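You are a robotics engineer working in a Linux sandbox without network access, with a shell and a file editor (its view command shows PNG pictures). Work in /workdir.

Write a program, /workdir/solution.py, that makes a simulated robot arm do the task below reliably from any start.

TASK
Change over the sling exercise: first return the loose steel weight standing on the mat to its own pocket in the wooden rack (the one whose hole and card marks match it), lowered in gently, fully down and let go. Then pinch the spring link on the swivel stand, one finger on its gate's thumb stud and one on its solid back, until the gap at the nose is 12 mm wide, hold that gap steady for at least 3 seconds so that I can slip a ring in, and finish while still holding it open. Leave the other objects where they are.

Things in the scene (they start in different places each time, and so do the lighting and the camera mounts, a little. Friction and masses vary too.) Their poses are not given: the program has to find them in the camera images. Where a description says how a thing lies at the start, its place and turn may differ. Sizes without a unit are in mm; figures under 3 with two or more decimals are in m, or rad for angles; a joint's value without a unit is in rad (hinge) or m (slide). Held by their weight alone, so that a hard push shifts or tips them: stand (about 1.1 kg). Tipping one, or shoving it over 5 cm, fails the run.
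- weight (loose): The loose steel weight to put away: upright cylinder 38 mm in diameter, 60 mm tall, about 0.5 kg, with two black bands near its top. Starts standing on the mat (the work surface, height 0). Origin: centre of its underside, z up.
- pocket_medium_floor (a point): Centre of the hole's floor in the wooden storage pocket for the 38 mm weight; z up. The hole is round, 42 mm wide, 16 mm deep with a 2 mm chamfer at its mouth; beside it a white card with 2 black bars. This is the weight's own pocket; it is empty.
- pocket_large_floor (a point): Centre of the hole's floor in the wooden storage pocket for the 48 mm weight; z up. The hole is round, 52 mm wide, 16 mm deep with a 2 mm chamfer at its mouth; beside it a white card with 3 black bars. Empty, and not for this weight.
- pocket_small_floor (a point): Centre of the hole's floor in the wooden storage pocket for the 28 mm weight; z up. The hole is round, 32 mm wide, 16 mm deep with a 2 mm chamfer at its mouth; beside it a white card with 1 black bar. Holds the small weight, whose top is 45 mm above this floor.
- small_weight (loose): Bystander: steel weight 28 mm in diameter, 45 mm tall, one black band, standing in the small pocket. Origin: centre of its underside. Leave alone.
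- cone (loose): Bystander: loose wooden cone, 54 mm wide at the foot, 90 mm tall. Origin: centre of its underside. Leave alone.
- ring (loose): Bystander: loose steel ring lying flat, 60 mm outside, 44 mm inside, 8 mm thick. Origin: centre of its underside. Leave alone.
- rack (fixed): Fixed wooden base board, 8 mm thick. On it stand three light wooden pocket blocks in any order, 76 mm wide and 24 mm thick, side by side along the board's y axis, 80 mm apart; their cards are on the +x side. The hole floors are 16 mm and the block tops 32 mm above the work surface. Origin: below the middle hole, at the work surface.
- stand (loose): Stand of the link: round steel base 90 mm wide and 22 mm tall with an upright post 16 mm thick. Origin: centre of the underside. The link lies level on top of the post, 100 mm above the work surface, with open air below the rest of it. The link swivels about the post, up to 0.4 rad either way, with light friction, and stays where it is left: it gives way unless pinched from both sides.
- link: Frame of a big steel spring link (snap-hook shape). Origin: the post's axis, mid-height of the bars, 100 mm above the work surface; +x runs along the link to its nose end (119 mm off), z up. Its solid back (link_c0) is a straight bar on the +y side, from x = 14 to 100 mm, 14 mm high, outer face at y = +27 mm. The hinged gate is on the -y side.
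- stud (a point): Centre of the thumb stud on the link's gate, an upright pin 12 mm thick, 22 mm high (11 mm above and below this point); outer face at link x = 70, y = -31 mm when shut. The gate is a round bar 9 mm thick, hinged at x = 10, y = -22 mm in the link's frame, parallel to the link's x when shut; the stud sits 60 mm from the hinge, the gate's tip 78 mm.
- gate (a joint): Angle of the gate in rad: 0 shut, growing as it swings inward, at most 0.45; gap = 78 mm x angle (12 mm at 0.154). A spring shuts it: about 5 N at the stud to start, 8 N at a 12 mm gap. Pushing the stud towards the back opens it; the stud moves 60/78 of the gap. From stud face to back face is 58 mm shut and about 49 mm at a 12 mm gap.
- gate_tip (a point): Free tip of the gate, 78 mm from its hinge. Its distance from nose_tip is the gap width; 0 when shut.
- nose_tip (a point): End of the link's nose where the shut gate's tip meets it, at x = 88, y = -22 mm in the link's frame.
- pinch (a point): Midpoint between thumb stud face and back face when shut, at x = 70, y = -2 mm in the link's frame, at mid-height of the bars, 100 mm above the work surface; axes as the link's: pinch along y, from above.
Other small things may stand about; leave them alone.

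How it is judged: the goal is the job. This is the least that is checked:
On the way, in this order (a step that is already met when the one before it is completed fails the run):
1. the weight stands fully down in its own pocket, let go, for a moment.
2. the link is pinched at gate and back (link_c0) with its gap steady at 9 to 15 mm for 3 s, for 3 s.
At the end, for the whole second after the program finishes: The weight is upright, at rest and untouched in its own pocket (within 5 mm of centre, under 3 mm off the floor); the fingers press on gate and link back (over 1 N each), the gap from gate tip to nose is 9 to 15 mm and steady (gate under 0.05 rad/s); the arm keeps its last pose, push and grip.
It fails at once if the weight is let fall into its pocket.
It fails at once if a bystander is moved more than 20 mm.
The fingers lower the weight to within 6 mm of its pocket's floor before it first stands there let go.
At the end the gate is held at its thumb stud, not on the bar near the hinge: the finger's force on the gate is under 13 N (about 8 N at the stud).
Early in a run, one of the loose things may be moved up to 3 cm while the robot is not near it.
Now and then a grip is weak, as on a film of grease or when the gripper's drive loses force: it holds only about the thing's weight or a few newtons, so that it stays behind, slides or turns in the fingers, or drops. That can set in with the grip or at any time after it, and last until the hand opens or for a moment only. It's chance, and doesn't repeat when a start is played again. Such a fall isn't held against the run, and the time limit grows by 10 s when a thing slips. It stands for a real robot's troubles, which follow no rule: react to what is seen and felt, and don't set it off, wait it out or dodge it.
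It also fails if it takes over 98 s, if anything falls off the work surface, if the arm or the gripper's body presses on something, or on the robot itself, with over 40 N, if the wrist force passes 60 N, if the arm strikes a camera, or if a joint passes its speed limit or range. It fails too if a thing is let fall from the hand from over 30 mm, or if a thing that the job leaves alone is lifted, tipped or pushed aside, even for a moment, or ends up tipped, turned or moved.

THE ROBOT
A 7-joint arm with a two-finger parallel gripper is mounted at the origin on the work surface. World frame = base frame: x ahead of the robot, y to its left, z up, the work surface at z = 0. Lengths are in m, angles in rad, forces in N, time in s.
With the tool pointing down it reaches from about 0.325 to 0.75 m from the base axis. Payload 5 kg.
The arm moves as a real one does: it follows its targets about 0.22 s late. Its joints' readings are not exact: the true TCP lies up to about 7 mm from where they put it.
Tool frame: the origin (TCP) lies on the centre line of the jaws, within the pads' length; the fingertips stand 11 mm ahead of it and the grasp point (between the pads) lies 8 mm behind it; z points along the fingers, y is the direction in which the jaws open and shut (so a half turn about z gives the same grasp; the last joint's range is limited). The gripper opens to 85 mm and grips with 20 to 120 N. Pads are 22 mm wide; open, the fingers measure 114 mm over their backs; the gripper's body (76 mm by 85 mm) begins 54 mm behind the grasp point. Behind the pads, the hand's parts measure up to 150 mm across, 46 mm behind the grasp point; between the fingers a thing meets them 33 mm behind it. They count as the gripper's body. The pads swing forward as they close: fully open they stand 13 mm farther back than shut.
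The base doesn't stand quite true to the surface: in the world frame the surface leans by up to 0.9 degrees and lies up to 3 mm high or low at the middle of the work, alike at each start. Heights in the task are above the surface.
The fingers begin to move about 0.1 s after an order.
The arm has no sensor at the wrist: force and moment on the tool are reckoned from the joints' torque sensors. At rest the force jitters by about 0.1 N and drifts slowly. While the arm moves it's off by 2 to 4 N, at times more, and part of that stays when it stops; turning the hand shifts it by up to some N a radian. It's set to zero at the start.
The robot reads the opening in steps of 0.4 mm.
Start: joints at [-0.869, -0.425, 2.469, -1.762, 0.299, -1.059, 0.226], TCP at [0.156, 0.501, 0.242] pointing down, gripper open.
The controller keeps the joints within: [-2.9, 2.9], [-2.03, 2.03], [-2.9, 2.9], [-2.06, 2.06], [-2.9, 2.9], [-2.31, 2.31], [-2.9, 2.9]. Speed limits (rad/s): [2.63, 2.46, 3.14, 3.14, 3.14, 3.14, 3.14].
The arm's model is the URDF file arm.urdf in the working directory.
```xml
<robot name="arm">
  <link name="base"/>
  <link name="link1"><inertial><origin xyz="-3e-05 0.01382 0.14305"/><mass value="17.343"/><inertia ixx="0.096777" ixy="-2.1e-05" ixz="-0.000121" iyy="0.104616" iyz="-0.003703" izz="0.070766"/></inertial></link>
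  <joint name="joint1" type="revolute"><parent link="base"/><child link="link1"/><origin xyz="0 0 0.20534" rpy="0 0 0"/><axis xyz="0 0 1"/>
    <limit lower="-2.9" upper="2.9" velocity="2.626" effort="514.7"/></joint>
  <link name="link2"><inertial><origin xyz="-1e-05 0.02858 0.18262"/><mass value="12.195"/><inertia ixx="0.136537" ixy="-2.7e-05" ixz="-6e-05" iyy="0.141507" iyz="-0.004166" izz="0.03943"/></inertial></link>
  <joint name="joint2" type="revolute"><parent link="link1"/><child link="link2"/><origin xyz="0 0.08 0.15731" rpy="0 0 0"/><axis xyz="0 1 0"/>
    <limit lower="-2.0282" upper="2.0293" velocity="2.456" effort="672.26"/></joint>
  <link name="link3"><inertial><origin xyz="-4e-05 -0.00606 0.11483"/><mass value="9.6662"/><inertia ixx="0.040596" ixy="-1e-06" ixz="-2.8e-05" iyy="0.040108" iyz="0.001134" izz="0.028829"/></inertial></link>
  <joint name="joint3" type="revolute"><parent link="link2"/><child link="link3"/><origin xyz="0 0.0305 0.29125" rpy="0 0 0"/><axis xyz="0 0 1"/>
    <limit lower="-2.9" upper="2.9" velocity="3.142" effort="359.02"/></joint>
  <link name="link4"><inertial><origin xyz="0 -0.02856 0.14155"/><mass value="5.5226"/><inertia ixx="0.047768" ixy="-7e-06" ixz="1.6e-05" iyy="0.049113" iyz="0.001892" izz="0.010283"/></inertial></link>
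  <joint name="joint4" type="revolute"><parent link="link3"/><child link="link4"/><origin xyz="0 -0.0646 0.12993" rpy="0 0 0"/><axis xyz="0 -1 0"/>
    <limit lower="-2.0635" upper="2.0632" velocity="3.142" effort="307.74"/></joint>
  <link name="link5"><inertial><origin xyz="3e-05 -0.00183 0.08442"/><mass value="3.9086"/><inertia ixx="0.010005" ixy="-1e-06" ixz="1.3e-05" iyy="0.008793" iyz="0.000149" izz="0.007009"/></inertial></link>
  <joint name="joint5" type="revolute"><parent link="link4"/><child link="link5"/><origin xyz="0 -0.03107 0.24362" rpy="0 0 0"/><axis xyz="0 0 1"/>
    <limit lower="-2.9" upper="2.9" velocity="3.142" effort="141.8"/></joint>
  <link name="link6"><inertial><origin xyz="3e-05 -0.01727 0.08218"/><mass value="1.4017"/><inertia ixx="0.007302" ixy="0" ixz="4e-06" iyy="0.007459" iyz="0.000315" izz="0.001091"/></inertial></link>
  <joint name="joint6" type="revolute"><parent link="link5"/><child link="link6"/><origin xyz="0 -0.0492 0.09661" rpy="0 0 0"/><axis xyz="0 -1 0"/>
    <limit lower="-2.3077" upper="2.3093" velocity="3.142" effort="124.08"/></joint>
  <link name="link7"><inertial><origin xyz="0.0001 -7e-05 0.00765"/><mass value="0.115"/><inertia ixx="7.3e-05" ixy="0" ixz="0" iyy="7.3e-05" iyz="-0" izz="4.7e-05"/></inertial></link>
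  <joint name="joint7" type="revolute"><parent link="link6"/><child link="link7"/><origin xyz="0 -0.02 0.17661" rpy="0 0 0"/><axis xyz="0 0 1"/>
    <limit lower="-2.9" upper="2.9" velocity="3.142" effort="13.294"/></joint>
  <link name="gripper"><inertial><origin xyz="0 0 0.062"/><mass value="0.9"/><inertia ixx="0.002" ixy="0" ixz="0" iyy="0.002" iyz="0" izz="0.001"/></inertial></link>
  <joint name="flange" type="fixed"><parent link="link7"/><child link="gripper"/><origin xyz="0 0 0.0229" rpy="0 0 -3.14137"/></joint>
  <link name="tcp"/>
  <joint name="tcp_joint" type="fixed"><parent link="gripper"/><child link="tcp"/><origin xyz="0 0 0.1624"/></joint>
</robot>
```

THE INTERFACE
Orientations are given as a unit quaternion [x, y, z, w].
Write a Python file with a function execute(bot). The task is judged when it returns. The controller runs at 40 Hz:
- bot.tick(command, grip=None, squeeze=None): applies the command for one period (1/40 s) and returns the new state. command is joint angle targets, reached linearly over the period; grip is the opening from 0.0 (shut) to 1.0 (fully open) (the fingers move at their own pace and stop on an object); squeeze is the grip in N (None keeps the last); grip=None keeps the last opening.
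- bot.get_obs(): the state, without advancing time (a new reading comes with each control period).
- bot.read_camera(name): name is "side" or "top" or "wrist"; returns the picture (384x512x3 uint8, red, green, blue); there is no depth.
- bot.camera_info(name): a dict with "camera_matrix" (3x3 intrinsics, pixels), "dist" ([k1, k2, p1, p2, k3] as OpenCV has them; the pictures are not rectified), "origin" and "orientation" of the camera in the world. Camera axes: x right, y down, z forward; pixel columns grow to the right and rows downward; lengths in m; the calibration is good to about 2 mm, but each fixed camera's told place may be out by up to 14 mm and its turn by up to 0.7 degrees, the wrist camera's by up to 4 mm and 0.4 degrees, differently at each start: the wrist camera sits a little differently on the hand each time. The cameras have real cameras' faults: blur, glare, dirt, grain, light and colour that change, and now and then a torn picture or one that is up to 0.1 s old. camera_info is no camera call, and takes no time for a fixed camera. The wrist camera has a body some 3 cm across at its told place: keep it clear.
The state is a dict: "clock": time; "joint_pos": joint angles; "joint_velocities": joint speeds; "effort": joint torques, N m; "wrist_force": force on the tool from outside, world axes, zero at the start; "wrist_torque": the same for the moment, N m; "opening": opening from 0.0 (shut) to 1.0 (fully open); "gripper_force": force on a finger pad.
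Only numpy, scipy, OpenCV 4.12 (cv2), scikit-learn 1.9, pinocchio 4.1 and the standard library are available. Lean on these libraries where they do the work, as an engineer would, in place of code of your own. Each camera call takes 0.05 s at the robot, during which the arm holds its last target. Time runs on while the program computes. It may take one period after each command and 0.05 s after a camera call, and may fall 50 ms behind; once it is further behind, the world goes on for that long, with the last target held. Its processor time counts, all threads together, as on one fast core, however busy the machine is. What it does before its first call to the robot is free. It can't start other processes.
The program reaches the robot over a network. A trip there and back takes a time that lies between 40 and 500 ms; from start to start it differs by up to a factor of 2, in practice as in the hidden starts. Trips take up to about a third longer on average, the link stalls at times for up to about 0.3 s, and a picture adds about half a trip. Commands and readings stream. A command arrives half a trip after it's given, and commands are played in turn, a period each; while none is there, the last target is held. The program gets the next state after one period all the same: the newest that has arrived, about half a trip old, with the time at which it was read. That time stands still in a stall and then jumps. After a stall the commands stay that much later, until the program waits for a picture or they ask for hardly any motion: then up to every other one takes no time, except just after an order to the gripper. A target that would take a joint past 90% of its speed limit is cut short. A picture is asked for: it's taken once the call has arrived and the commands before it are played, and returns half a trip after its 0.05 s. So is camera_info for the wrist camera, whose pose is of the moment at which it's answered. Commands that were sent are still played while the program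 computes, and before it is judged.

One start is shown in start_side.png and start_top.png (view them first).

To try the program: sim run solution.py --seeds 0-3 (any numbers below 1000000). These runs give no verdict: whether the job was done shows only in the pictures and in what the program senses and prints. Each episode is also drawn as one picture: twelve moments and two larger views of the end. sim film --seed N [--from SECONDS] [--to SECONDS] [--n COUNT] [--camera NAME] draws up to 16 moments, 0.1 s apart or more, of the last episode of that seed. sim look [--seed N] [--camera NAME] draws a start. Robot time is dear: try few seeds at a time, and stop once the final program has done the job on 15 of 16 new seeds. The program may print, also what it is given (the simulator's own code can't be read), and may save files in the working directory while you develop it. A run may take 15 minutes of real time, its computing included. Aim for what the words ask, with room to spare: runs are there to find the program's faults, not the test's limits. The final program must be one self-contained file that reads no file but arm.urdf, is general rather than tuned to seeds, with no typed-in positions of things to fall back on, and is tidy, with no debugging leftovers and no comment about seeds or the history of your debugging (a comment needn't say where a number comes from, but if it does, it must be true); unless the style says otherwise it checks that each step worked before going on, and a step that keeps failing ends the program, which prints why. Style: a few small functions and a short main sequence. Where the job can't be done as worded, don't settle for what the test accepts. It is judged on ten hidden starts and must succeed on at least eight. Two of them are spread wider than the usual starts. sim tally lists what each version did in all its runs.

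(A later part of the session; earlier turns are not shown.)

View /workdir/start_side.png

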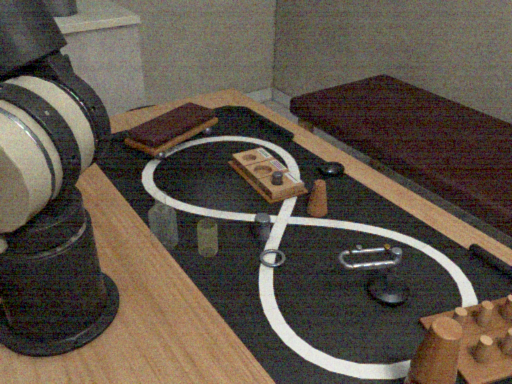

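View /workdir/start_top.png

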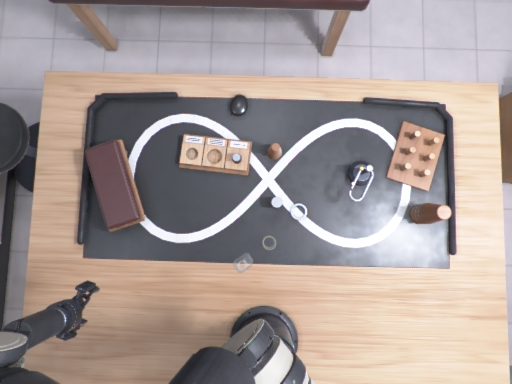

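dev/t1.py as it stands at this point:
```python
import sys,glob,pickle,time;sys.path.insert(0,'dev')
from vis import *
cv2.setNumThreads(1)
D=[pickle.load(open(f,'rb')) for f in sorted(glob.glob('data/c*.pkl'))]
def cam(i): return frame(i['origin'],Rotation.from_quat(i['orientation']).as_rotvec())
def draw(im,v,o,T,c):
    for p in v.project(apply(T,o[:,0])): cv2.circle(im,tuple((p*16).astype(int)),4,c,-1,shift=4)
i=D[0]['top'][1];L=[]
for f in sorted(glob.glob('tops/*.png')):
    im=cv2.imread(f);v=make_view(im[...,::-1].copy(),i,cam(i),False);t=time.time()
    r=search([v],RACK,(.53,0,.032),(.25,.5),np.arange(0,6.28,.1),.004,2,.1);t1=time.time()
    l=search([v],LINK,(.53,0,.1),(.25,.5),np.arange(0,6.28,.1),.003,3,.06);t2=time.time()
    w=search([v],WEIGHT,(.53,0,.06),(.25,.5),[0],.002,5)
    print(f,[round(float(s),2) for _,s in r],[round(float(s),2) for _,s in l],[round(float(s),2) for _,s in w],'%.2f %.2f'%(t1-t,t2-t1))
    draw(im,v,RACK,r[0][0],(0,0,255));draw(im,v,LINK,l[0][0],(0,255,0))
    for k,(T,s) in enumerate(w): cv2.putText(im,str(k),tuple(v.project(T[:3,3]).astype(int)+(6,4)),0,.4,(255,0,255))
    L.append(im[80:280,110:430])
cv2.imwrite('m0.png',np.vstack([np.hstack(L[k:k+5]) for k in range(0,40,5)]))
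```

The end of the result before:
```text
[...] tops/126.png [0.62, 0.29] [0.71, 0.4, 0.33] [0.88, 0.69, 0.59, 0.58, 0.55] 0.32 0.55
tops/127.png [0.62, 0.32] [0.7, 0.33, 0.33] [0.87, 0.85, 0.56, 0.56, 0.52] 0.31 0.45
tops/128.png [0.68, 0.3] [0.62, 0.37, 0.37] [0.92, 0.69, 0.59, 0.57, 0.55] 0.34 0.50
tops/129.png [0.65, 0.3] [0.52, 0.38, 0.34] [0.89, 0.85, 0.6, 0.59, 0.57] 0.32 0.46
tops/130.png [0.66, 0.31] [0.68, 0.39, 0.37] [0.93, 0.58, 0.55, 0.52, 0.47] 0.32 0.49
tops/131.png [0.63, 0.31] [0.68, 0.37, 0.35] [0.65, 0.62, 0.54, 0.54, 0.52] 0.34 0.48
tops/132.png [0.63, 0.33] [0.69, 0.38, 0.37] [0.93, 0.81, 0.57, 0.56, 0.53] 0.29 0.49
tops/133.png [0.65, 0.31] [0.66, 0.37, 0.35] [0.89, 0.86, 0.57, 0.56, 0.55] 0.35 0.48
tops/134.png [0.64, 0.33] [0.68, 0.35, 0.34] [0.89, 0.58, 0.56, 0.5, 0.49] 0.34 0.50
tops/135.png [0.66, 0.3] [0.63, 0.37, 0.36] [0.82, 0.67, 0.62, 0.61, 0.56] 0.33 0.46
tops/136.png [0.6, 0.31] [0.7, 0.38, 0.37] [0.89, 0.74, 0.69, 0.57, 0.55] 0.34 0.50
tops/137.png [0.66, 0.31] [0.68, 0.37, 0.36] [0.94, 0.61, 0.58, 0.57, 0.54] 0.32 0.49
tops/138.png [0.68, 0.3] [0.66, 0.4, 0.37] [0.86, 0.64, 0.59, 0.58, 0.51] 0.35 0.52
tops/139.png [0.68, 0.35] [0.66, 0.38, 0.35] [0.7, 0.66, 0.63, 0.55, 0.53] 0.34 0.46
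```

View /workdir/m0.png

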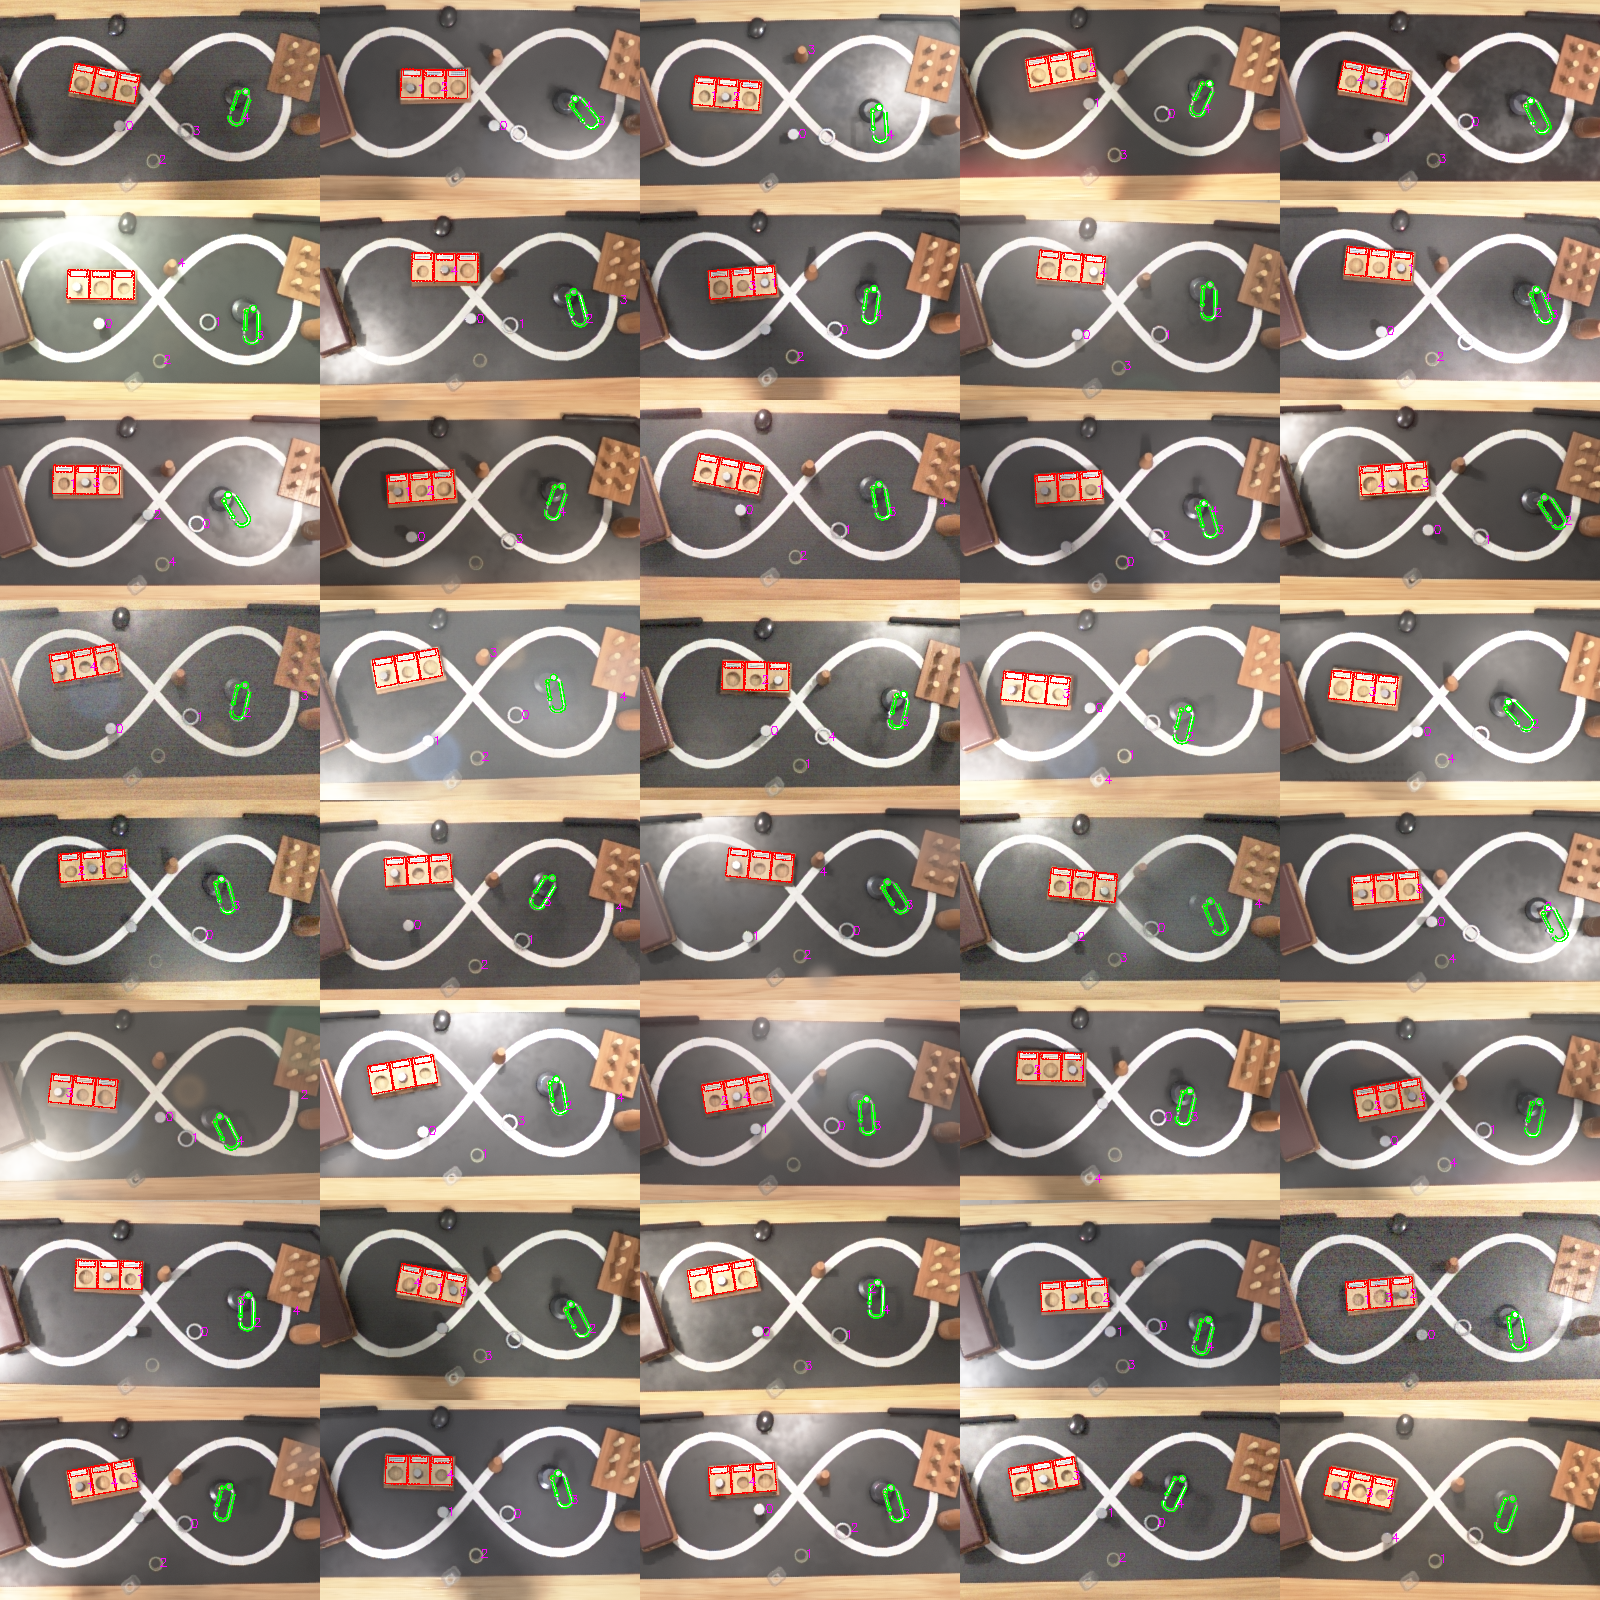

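```bash
cd /workdir; cat > solution.py <<'E'
"""Put the loose weight back in its pocket, then pinch the spring link open and hold it.

Things are found by matching their outlines to the edges in the pictures: roughly with the top
camera, then closely with the wrist camera, whose mount is calibrated on the rack.
"""
from dataclasses import dataclass

import cv2
import numpy as np
import pinocchio as pin
from scipy.optimize import least_squares
from scipy.spatial.transform import Rotation

MM = 1e-3
RATE = 40
ATTEMPTS = 4

# Robot
JOINT_LIMITS = np.array([2.9, 2.03, 2.9, 2.06, 2.9, 2.31, 2.9])
POSTURE = np.array([0.3, 0.9, -0.5, -1.3, 0.5, -1.1, 0.0])  # reaches both near and far
POSTURE_GAINS = np.array([0.0, 0.15, 0.15, 0.5, 0.05, 0.05, 0.0])
FULL_WIDTH = 85 * MM
HAND_IN_PICTURE = np.array([(0, 295), (25, 285), (110, 228), (142, 228), (142, 318), (308, 318),
                            (308, 228), (345, 228), (395, 285), (455, 285), (512, 320),
                            (512, 384), (0, 384)])
WORK_CENTRE, WORK_REACH = (0.53, 0.0), (0.25, 0.5)  # the part of the surface the arm can serve
SCAN_STATIONS = [(0.48, 0.12), (0.48, -0.08), (0.42, 0.02), (0.46, 0.3), (0.6, 0.1), (0.5, -0.3)]

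# Things
BLOCK_TOP, POCKET_DEPTH, POCKET_PITCH = 32 * MM, 16 * MM, 80 * MM
WEIGHT_WIDTH, WEIGHT_HEIGHT = 38 * MM, 60 * MM
LINK_HEIGHT, LINK_BACK, LINK_WIDTH = 100 * MM, 27 * MM, 58 * MM
GAP, GAP_PER_PINCH = 12 * MM, 78 / 60

# Handling
GRIP_DEPTH = 22 * MM  # TCP below the top of the weight
PINCH_ALONG = 67 * MM  # pads cover the stud and stay clear of the nose
HOLD_TIME = 7.0


class Failure(Exception):
    """A step that cannot be completed."""


# ---------------------------------------------------------------- geometry and outlines

def frame(position, rotvec=(0, 0, 0)):
    pose = np.eye(4)
    pose[:3, :3] = cv2.Rodrigues(np.array(rotvec, float))[0]
    pose[:3, 3] = position
    return pose


def apply(pose, points):
    return np.asarray(points) @ pose[:3, :3].T + pose[:3, 3]


def up(height):
    return np.array([0.0, 0.0, height])


def hand_down(position, yaw):
    return frame(position, (0, 0, yaw)) @ np.diag([1.0, -1.0, -1.0, 1.0])


def hand_yaw(pose):
    """Yaw that lines the jaws up with the pose's y axis, with the camera away from the base."""
    return np.arctan(pose[1, 0] / pose[0, 0])


def polyline(corners, z, step=3.0):
    """Edge samples, each a point and a second one along the edge, of a level line given in mm."""
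    samples = []
    for a, b in zip(corners[:-1], corners[1:]):
        a, b = np.array([*a, z], float), np.array([*b, z], float)
        length = np.linalg.norm(b - a)
        count = max(1, round(length / step))
        points = a + np.outer((np.arange(count) + 0.5) / count, b - a)
        samples.append(np.stack([points, points + (b - a) / length], axis=1))
    return np.concatenate(samples) * MM


def circle(x, y, z, radius):
    angles = np.linspace(0, 2 * np.pi, round(np.pi * radius) + 1)
    return polyline(np.c_[x + radius * np.cos(angles), y + radius * np.sin(angles)], z)


def box(x0, x1, y0, y1, z):
    return polyline([(x0, y0), (x1, y0), (x1, y1), (x0, y1), (x0, y0)], z, step=5.0)


# Origins: the middle hole's mouth, the centre of the weight's top, and the link's own origin.
RACK = np.concatenate([part for y in (-80, 0, 80) for part in
                       (box(-38, 64, y - 38, y + 38, 0), box(40, 62, y - 30, y + 30, 0.5))])
WEIGHT = circle(0, 0, 0, 19)
LINK = np.concatenate([
    polyline([(17, 27), (101, 27), (112, 21), (119, 7), (119, -7), (112, -21), (101, -27), (93, -27)], 0),
    polyline([(17, 17), (99, 17), (105, 13.5), (109, 5), (109, -5), (105, -13.5), (99, -17), (93, -17)], 0),
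    polyline([(18, -26.5), (62, -26.5)], 0), polyline([(18, -17.5), (62, -17.5)], 0),
    circle(0, 0, 10, 11), circle(10, -22, 9, 6.5), circle(70, -25, 11, 6)])


# ---------------------------------------------------------------- vision

@dataclass
class View:
    image: np.ndarray  # undistorted
    clear: np.ndarray  # 1 where the scene is not hidden
    matrix: np.ndarray
    camera: np.ndarray  # pose in the world

    def project(self, points, remount=np.eye(4)):
        rays = apply(np.linalg.inv(self.camera @ remount), points) @ self.matrix.T
        return rays[..., :2] / rays[..., 2:]


def sample(image, pixels):
    return cv2.remap(image, pixels.astype(np.float32), None, cv2.INTER_CUBIC)


def camera_pose(info):
    return frame(info["origin"], Rotation.from_quat(info["orientation"]).as_rotvec())


def make_view(picture, info, camera, hidden=()):
    clear = np.pad(np.ones(np.subtract(picture.shape[:2], 8), np.uint8), 4)
    for polygon in hidden:
        cv2.fillPoly(clear, [polygon], 0)
    matrix = np.array(info["camera_matrix"])
    image = cv2.undistort(picture, matrix, np.array(info["dist"])).astype(np.float32)
    return View(cv2.GaussianBlur(image, (0, 0), 0.7), clear, matrix, camera)


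def edge_field(view, corner, size, cell):
    """Edge directions (cos and sin of twice the angle) and visibility on a level grid."""
    plane = np.c_[[cell, 0, 0, 0], [0, cell, 0, 0], [*corner, 1]]
    warp = view.matrix @ (np.linalg.inv(view.camera) @ plane)[:3]
    flat, clear = (cv2.warpPerspective(image, warp, size, flags=cv2.INTER_LINEAR | cv2.WARP_INVERSE_MAP)
                   for image in (view.image, view.clear))
    gx, gy = (cv2.Sobel(flat, cv2.CV_32F, *order, scale=1 / 8) for order in ((1, 0), (0, 1)))
    xx, yy, xy = (cv2.transform(term, np.ones((1, 3)) / 3) for term in (gx * gx, gy * gy, gx * gy))
    gain = cv2.erode(clear, None) / (xx + yy + 25)
    return cv2.GaussianBlur(np.dstack([(xx - yy) * gain, 2 * xy * gain]), (0, 0), 0.7), clear


def edge_template(outline, sight, half, cell):
    """The outline as it falls on a level grid along the line of sight, coded as in edge_field."""
    flat = outline[..., :2] - outline[..., 2:] * sight[:2] / sight[2]
    angle = 2 * np.arctan2(*(flat[:, 1] - flat[:, 0]).T[::-1])
    col, row = np.round(flat[:, 0] / cell).astype(int).T + half
    template = np.zeros((2 * half + 1, 2 * half + 1, 2), np.float32)
    np.add.at(template, (row, col), -np.c_[np.cos(angle), np.sin(angle)] / len(angle))
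    return template


def search(views, outline, centre, reach, yaws, cell, allowed=None):
    """Level pose with the outline's middle within reach of centre that fits best, and its score."""
    middle = outline[:, 0].mean(axis=0) * (1, 1, 0)
    half = int(1.2 * np.linalg.norm(outline[:, 0] - middle, axis=1).max() / cell) + 2
    span = np.round(np.broadcast_to(reach, 2) / cell).astype(int)
    turned = [apply(frame(up(0), up(yaw)), outline - middle) for yaw in yaws]
    total, seen = 0, 0
    for view in views:
        field, clear = edge_field(view, centre - np.r_[span + half, 0] * cell, 2 * (span + half) + 1, cell)
        templates = [edge_template(shape, centre - view.camera[:3, 3], half, cell) for shape in turned]
        total += np.array([cv2.matchTemplate(field, template, cv2.TM_CCORR) for template in templates])
        seen += cv2.blur(clear.astype(np.float32), (half, half))[half:-half, half:-half]
    scores = total / np.maximum(seen, min(len(views), 2))
    places = centre + np.dstack([*(np.indices(seen.shape)[::-1] - span[:, None, None]), 0 * seen]) * cell
    if allowed:
        scores *= allowed(places)
    turn, row, col = np.unravel_index(scores.argmax(), scores.shape)
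    return frame(places[row, col], up(yaws[turn])) @ frame(-middle), scores.max()


def nearest_edges(view, samples, remount, reach):
    """For each visible sample: index, edge normal, pixel of the edge, and whether there is one."""
    pixels = view.project(samples, remount)
    index = np.flatnonzero(sample(view.clear, pixels[None, :, 0])[0])
    along = pixels[:, 1] - pixels[:, 0]
    normals = along[:, ::-1] * (1, -1) / np.linalg.norm(along, axis=1, keepdims=True)
    offsets = np.arange(-reach - 0.5, reach + 0.6, 0.25)
    profiles = sample(view.image, pixels[:, :1] + offsets[:, None] * normals[:, None])
    slopes = np.linalg.norm(profiles[:, 4:] - profiles[:, :-4], axis=2)
    peaks = (slopes[:, 1:-1] >= np.maximum(slopes[:, 2:], slopes[:, :-2])) * slopes[:, 1:-1]
    best = (peaks * np.exp(-(offsets[3:-3] / reach) ** 2)).argmax(axis=1)
    edges = pixels[:, 0] + offsets[3:-3][best, None] * normals
    return index, normals[index], edges[index], peaks[index, best[index]] > 6


def refine(views, outline, guess, slack, mount_slack=np.zeros(6)):
    """Fit the outline's pose, and the camera mount if it is given slack, to the nearest edges.

    A slack is the expected error in x, y, z and turn about them; zero holds a value fixed.
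    Returns the pose, the correction of the mount and the share of the outline found on an edge.
    """
    slack = np.r_[slack, mount_slack]

    def unpack(x):
        change = np.zeros(12)
        change[slack > 0] = x * slack[slack > 0]
        return guess @ frame(change[:3], change[3:6]), frame(change[6:9], change[9:])

    def misses(x):
        pose, remount = unpack(x)
        return np.concatenate([
            np.where(found, np.sum((view.project(apply(pose, outline[index, 0]), remount) - edges)
                                   * normals, axis=1), np.inf)
            for view, (index, normals, edges, found) in zip(views, matches)])

    x = np.zeros(np.count_nonzero(slack))
    for reach in (7, 4, 3, 2):
        pose, remount = unpack(x)
        matches = [nearest_edges(view, apply(pose, outline), remount, reach) for view in views]
        x = least_squares(lambda x: np.r_[np.arctan(misses(x) * 3 / reach), x], x, max_nfev=8).x
    hits = np.abs(misses(x)) < 1.2
    return *unpack(x), hits.sum() / max(len(hits), len(outline) / 2)


def two_bar_slot(view, rack):
    """Offset along the rack of the only card that is white in the middle with a bar either side."""
    slots = []
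    for y in (-POCKET_PITCH, 0, POCKET_PITCH):
        points = [[(x, y + dy, 0) for dy in np.linspace(-20, 20, 11) * MM] for x in np.array([48, 51, 54]) * MM]
        near, middle, far = np.median(sample(view.image, view.project(apply(rack, points))), axis=(1, 2))
        if middle > max(near, far):
            slots.append(y)
    return slots[0] if len(slots) == 1 else None


# ---------------------------------------------------------------- the arm

class Arm:
    def __init__(self, bot):
        self.bot = bot
        self.model = pin.buildModelFromUrdf("arm.urdf")
        self.data = self.model.createData()
        self.tcp = self.model.getFrameId("tcp")
        self.state = bot.get_obs()
        self.joints = np.array(self.state["joint_pos"])
        self.wrist_info = bot.camera_info("wrist")
        self.mount = np.linalg.inv(self.pose()) @ camera_pose(self.wrist_info)

    def forward(self, joints):
        pin.framesForwardKinematics(self.model, self.data, np.array(joints))
        return self.data.oMf[self.tcp].homogeneous.copy()

    def inverse(self, pose, joints, steps=3, gains=0.0):
        for _ in range(steps):
            jacobian = pin.computeFrameJacobian(self.model, self.data, joints, self.tcp, pin.LOCAL_WORLD_ALIGNED)
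            now = self.forward(joints)
            error = np.r_[pose[:3, 3] - now[:3, 3], pin.log3(pose[:3, :3] @ now[:3, :3].T)]
            drift = gains * (POSTURE - joints)
            change = drift + np.linalg.lstsq(jacobian, error - jacobian @ drift, rcond=1e-3)[0]
            joints = joints + change / max(1, np.abs(change).max() / 0.2)
        return joints

    def solve(self, pose):
        joints = self.inverse(pose, self.inverse(pose, POSTURE, 60, POSTURE_GAINS))
        if np.any(np.abs(joints) > JOINT_LIMITS - 0.02) or np.abs(self.forward(joints) - pose).max() > MM:
            raise Failure(f"cannot reach {pose[:3, 3].round(3)}")
        return joints

    def pose(self):
        return self.forward(self.state["joint_pos"])

    def target(self):
        return self.forward(self.joints)

    def width(self):
        return self.state["opening"] * FULL_WIDTH

    def tick(self, joints=None, width=None, squeeze=None):
        if joints is not None:
            self.joints = joints
        self.state = self.bot.tick(self.joints, None if width is None else width / FULL_WIDTH, squeeze)

    def wait(self, seconds):
        for _ in range(round(seconds * RATE)):
            self.tick()

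    def settle(self):
        for _ in range(RATE):
            self.tick()
            if np.abs(self.pose() - self.target()).max() < MM:
                break

    def move(self, pose, speed=0.25, straight=True, stop=None):
        """Move smoothly to the pose; returns False if stop() ended the move early."""
        first, last = self.joints, self.solve(pose)
        start = self.target()
        shift, turn = pose[:3, 3] - start[:3, 3], pin.log3(pose[:3, :3] @ start[:3, :3].T)
        seconds = 0.35 + max(np.linalg.norm(shift) / speed, np.abs(last - first).max() / 1.2)
        for share in (1 - np.cos(np.linspace(0, np.pi, round(seconds * RATE))[1:])) / 2:
            joints = first + share * (last - first)
            if straight:
                waypoint = frame(start[:3, 3] + share * shift, share * turn) @ frame(-start[:3, 3]) @ start
                joints = self.inverse(waypoint, joints)
            self.tick(joints)
            if stop and stop():
                return False
        return True

    def shift(self, offset, **options):
        return self.move(frame(offset) @ self.target(), **options)

    def grip(self, width, squeeze=None):
        """Order an opening and wait until the fingers have come to rest."""
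        self.tick(width=width, squeeze=squeeze)
        self.wait(0.4)
        for _ in range(12):
            before = self.width()
            self.wait(0.2)
            if abs(self.width() - before) < 0.5 * MM:
                break

    def look(self, position=None, yaw=0.0, hidden=HAND_IN_PICTURE):
        if position is not None:
            self.move(hand_down(position, yaw))
        self.settle()
        picture = self.bot.read_camera("wrist")
        self.state = self.bot.get_obs()
        return make_view(picture, self.wrist_info, self.pose() @ self.mount, [hidden])

    def overview(self, outline, height, name):
        """Rough pose of a thing anywhere in the work area, from the top camera."""
        info = self.bot.camera_info("top")
        for _ in range(ATTEMPTS):
            view = make_view(self.bot.read_camera("top"), info, camera_pose(info))
            pose, score = search([view], outline, np.r_[WORK_CENTRE, height], WORK_REACH,
                                 np.arange(0, 2 * np.pi, 0.1), 3.5 * MM)
            if score > 0.42:
                return pose
        raise Failure(f"the {name} is not seen by the top camera")


# ---------------------------------------------------------------- the weight

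def find_pocket(arm, rack):
    """Pose of the rack and the mouth of the two-bar pocket; also calibrates the wrist camera."""
    slack = (0.01, 0.01, 0.01, 0.015, 0.015, 0.05)
    for attempt in range(ATTEMPTS):
        yaw = hand_yaw(rack)
        view = arm.look(rack[:3, 3] + (-0.02 * attempt, 0, 0.13), yaw)
        yaws = yaw + np.add.outer((0, np.pi), np.arange(-0.15, 0.15, 0.025)).ravel()
        guess, _ = search([view], RACK, rack[:3, 3], 0.06, yaws, 2 * MM)
        seen, _, share = refine([view], RACK, guess, slack)
        slot = two_bar_slot(view, seen)
        if share < 0.5 or slot is None:
            continue
        # Turning the hand about its own axis separates the mount's error from the rack's place.
        station = apply(seen, (0, slot / 2, 0.11))
        views = [arm.look(station, hand_yaw(seen) + turn) for turn in (-1.1, 0, 1.1)]
        seen, remount, share = refine(views, RACK, seen, slack, (3 * MM, 3 * MM, 1 * MM, 0.004, 0.004, 0.004))
        if share > 0.5:
            arm.mount = arm.mount @ remount
            return seen, apply(seen, (0, slot, 0))
    raise Failure("the pocket with two bars is not recognised")


def measure_weight(arm, rough, yaw):
    """Centre of the weight's top from close views on either side, or None if it is not there."""
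    views = []
    for offset in ((-0.03, 0.05), (0.0, -0.04), (0.02, 0.03)):
        views.append(arm.look(rough + (*offset, 0.09), yaw))
        if len(views) < 2:
            continue
        guess, score = max((search(views, WEIGHT, rough + up(dz), 0.05, [0], MM)
                            for dz in np.arange(-8, 41, 4) * MM), key=lambda match: match[1])
        top, _, share = refine(views, WEIGHT, guess, (0.005, 0.005, 0.005, 0, 0, 0))
        if share > 0.6 and score > 0.5:
            return top[:3, 3]
    return None


def find_weight(arm, rack):
    """Scan the work area for the top of the weight, then measure it."""
    views, rejected = [], []

    def allowed(places):
        x, y, _ = np.moveaxis(apply(np.linalg.inv(rack), places), 2, 0)
        free = (np.abs(x) > 0.05) | (np.abs(y) > 0.13)
        return free & np.all([np.linalg.norm(places - place, axis=2) > 0.02 for place in rejected], axis=0)

    centre = np.r_[WORK_CENTRE, rack[2, 3] - BLOCK_TOP + WEIGHT_HEIGHT]
    for station in SCAN_STATIONS:
        views.append(arm.look((*station, 0.26)))
        guess, score = search(views, WEIGHT, centre, WORK_REACH, [0], 1.5 * MM, allowed)
        if score > 0.5:
            top = measure_weight(arm, guess[:3, 3], hand_yaw(rack))
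            if top is not None:
                return top
            rejected.append(guess[:3, 3])
    raise Failure("no upright weight is found")


def holding(arm):
    return abs(arm.width() - WEIGHT_WIDTH) < 4 * MM and arm.state["gripper_force"] > 10


def lower_to_contact(arm, distance, speed):
    """Lower the hand until something pushes back; returns whether that happened."""
    start, forces = arm.target(), []
    for depth in np.arange(0, distance, speed / RATE):
        arm.tick(arm.inverse(frame(up(-depth)) @ start, arm.joints))
        forces.append(arm.state["wrist_force"][2])
        if forces[-1] - np.median(forces) > 7:
            arm.tick(arm.inverse(arm.pose(), arm.joints))
            return True
    return False


def put_away(arm, top, mouth, yaw):
    grasp = top - up(GRIP_DEPTH)
    arm.move(hand_down(grasp + up(0.05), yaw))
    arm.move(hand_down(grasp, yaw), speed=0.1)
    arm.settle()
    arm.grip(0.0, 35)
    arm.look()
    seat = mouth + up(WEIGHT_HEIGHT - POCKET_DEPTH - GRIP_DEPTH)
    hover = seat + up(POCKET_DEPTH + 0.012)
    arm.move(hand_down((*grasp[:2], hover[2]), yaw), speed=0.1)
    arm.move(hand_down(hover - frame(up(0), up(yaw))[:3, 0] * 0.075, yaw), speed=0.15)
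    arm.move(hand_down(hover, yaw), speed=0.15)
    arm.look()
    arm.move(hand_down(seat + up(0.006), yaw), speed=0.02)
    print("contact", lower_to_contact(arm, 0.014, 0.004), arm.pose()[:3, 3] - seat)
    arm.wait(0.5)
    arm.look()
    arm.grip(55 * MM)
    arm.shift(up(0.07), speed=0.15)
    arm.tick(width=FULL_WIDTH)
    print("final", measure_weight(arm, mouth + up(0.044), yaw) - mouth)


# ---------------------------------------------------------------- the link

def measure_link(arm, link):
    views = []
    for offset in ((-0.03, 0.04), (0.0, -0.03), (0.02, 0.02), (-0.05, -0.02)):
        middle = apply(link, (0.055, 0, 0))
        views.append(arm.look(middle + (*offset, 0.08), hand_yaw(link)))
        if len(views) < 2:
            continue
        yaws = hand_yaw(link) + np.add.outer((0, np.pi), np.arange(-0.4, 0.41, 0.04)).ravel()
        guess, _ = search(views, LINK, middle, 0.06, yaws, 2 * MM)
        seen, _, share = refine(views, LINK, guess, (0.005, 0.005, 0.005, 0, 0, 0.05))
        if share > 0.4:
            return seen
    raise Failure("the link is not recognised by the wrist camera")


def pinch_link(arm, link):
    yaw = hand_yaw(link)

    def station(width):
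        return apply(link, (PINCH_ALONG, LINK_BACK - width / 2, -4 * MM - (width - LINK_WIDTH) * 0.2))

    arm.move(hand_down(station(LINK_WIDTH) + up(0.04), yaw))
    arm.move(hand_down(station(LINK_WIDTH), yaw), speed=0.06)
    arm.grip(LINK_WIDTH + 6 * MM, 20)
    arm.look()
    for width in np.linspace(LINK_WIDTH + 6 * MM, LINK_WIDTH - GAP / GAP_PER_PINCH, 2 * RATE):
        arm.tick(arm.inverse(hand_down(station(min(width, LINK_WIDTH)), yaw), arm.joints), width)
    arm.wait(2)
    arm.look()


def execute(bot):
    cv2.setNumThreads(1)
    arm = Arm(bot)
    try:
        rack = arm.overview(RACK, BLOCK_TOP, "rack")
        link = arm.overview(LINK, LINK_HEIGHT, "link")
        arm.move(hand_down(rack[:3, 3] + up(0.2), hand_yaw(rack)), straight=False)
        rack, mouth = find_pocket(arm, rack)
        put_away(arm, find_weight(arm, rack), mouth, hand_yaw(rack))
        pinch_link(arm, measure_link(arm, link))
    except Failure as failure:
        print("Stopped:", failure)
E
cat > dev/hook.py <<'E'

# ======== dev hook
import pickle as _pk, time as _t
np.set_printoptions(precision=4,suppress=True,linewidth=170)
_LOG=dict(ticks=[],fits=[],views=[],searches=[]); _B=[None]
def _clk(): return _B[0].get_obs()['clock']
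_refine,_search,_exec,_tick,_mv=refine,search,execute,Arm.tick,make_view
def _name(o): return {len(RACK):'rack',len(WEIGHT):'weight',len(LINK):'link'}.get(len(o),'other')
def make_view(p,i,c,*a,**k):
    v=_mv(p,i,c,*a,**k); v.id=len(_LOG['views']); _LOG['views'].append((p,i,c,_clk(),_B[0].get_obs())); return v
def refine(views,o,g,*a,**k):
    t=_t.process_time(); r=_refine(views,o,g,*a,**k)
    _LOG['fits'].append(([v.id for v in views],o,g,r))
    print('%.1f fit %s n%d'%(_clk(),_name(o),len(views)),r[0][:3,3],pin.rpy.matrixToRpy(r[0][:3,:3].copy()),'share %.2f cpu %.2f'%(r[-1],_t.process_time()-t), '' if np.allclose(r[1],np.eye(4)) else np.r_[r[1][:3,3],pin.log3(r[1][:3,:3].copy())])
    return r
def search(views,o,c,*a,**k):
    t=_t.process_time(); r=_search(views,o,c,*a,**k); _LOG['searches'].append(([v.id for v in views],_name(o),r))
    if _name(o)!='weight' or np.size(a[0])>1: print('%.1f search %s n%d'%(_clk(),_name(o),len(views)),r[0][:3,3],'%.2f cpu %.2f'%(r[1],_t.process_time()-t))
    return r
def _tk(self,*a,**k):
    _tick(self,*a,**k); s=self.state
    _LOG['ticks'].append([s['clock'],*self.target()[:3,3],*self.pose()[:3,3],*s['wrist_force'],s['opening']*85,s['gripper_force']])
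Arm.tick=_tk
def execute(bot):
    _B[0]=bot; tag='data/r%d.pkl'%(_t.time_ns()//1000%10**10); print(tag)
    try: _exec(bot)
    finally:
        print('end',_clk()); _pk.dump(_LOG,open(tag,'wb'))
E
cat > dev/run.sh <<'E'
#!/bin/bash
cd /workdir; cat solution.py dev/hook.py $2 > dev/dbg.py; sim run dev/dbg.py --seeds $1 2>&1 | tee dev/last.log
E
chmod +x dev/run.sh
cat > dev/t2.py <<'E'
import sys,glob,pickle,time;sys.path.insert(0,'.')
from solution import *
np.set_printoptions(precision=4,suppress=True,linewidth=170)
cv2.setNumThreads(1)
D=[pickle.load(open(f,'rb')) for f in sorted(glob.glob('data/c*.pkl'))]
for d in D:
    V={k:make_view(v[0],v[1],camera_pose(v[1]),[HAND_IN_PICTURE] if k[0]=='w' else []) for k,v in d.items()}
    r,s=search([V['top']],RACK,np.r_[WORK_CENTRE,.032],WORK_REACH,np.arange(0,6.28,.1),.0035)
    yaws = hand_yaw(r) + np.add.outer((0, np.pi), np.arange(-0.15, 0.15, 0.025)).ravel()
    g,s2=search([V['w2']],RACK,r[:3,3],.06,yaws,.002);t=time.time()
    p,_,sh=refine([V['w2']],RACK,g,(0.01, 0.01, 0.01, 0.015, 0.015, 0.05))
    print('rack',s,s2,p[:3,3],p[:2,2],sh,two_bar_slot(V['w2'],p),time.time()-t)
    g,s=search([V['w1'],V['w3']],WEIGHT,np.r_[WORK_CENTRE,.06],WORK_REACH,[0],.0015)
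    p,_,sh=refine([V['w1'],V['w3']],WEIGHT,g,(.005,.005,.005,0,0,0));print('  w',s,p[:3,3],sh)
    r,s=search([V['top']],LINK,np.r_[WORK_CENTRE,.1],WORK_REACH,np.arange(0,6.28,.1),.0035)
    yaws = hand_yaw(r) + np.add.outer((0, np.pi), np.arange(-0.4, 0.41, 0.04)).ravel()
    g,s2=search([V['w4']],LINK,apply(r,(.055,0,0)),.06,yaws,.002)
    p,_,sh=refine([V['w4']],LINK,g,(.005,.005,.005,0,0,.05));print('  l',s,s2,p[:3,3],p[:2,0],sh)
E
python3 dev/t2.py
```

```text
rack 0.6535332 0.78427005 [0.624  0.1742 0.03  ] [-0.0143  0.002 ] 0.9932432432432432 0.08 0.028551101684570312
  w 0.76302886 [0.4868 0.1776 0.0572] 0.6916666666666667
  l 0.6085035 0.66564786 [ 0.6297 -0.2672  0.0975] [-0.8088  0.5881] 0.7
rack 0.66613674 0.8310853 [0.6546 0.1506 0.0321] [-0.0182 -0.0067] 0.9640522875816994 -0.08 0.032945871353149414
  w 0.57778144 [ 0.4527 -0.0748  0.0605] 0.7207207207207207
  l 0.6847338 0.6056283 [ 0.5964 -0.2754  0.1021] [-0.9577 -0.2877] 0.785
rack 0.66564786 0.61813056 [0.6038 0.2424 0.0316] [-0.0173 -0.0026] 0.9742489270386266 None 0.02825307846069336
  w 0.43103424 [ 0.4547 -0.0862  0.0533] 0.7156862745098039
  l 0.6303667 0.6088836 [ 0.5621 -0.296   0.0998] [-0.8716 -0.4903] 0.8068181818181818
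rack 0.68365806 0.6987146 [0.6188 0.2271 0.0324] [-0.0128 -0.0061] 0.984313725490196 0 0.0356602668762207
  w 0.61891586 [ 0.4408 -0.0779  0.0656] 0.7115384615384616
  l 0.6786803 0.5874667 [ 0.5971 -0.2372  0.0997] [-0.9366  0.3504] 0.7784090909090909
rack 0.72044307 0.6984063 [0.5829 0.1701 0.0272] [-0.0124 -0.005 ] 0.89568345323741 0.08 0.03554224967956543
  w 0.47813702 [ 0.4927 -0.1014  0.0585] 0.8857142857142857
  l 0.64524055 0.5343073 [ 0.519  -0.3156  0.0941] [-0.9523  0.3052] 0.7816091954022989
rack 0.64852196 0.71189135 [0.6203 0.227  0.0291] [-0.0167 -0.003 ] 0.9731800766283525 -0.08 0.028867483139038086
  w 0.74829954 [ 0.4263 -0.0767  0.0518] 0.7833333333333333
  l 0.6741356 0.6959234 [ 0.5901 -0.3034  0.0967] [-0.9939 -0.1101] 0.775
rack 0.7207275 0.6094897 [0.5595 0.2395 0.031 ] [-0.0053 -0.0016] 1.0 0 0.03391551971435547
  w 0.77238625 [ 0.4952 -0.0017  0.0533] 0.975
  l 0.67617476 0.4468802 [ 0.528  -0.2305  0.0947] [-0.9996 -0.03  ] 0.6515151515151515
rack 0.6217016 0.795056 [0.6384 0.1814 0.0335] [-0.009  -0.0066] 0.934640522875817 0.08 0.03195357322692871
  w 0.36978623 [ 0.4444 -0.1236  0.0579] 0.9666666666666667
  l 0.6331471 0.5540582 [ 0.5962 -0.3218  0.0986] [-0.923   0.3848] 0.595
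```

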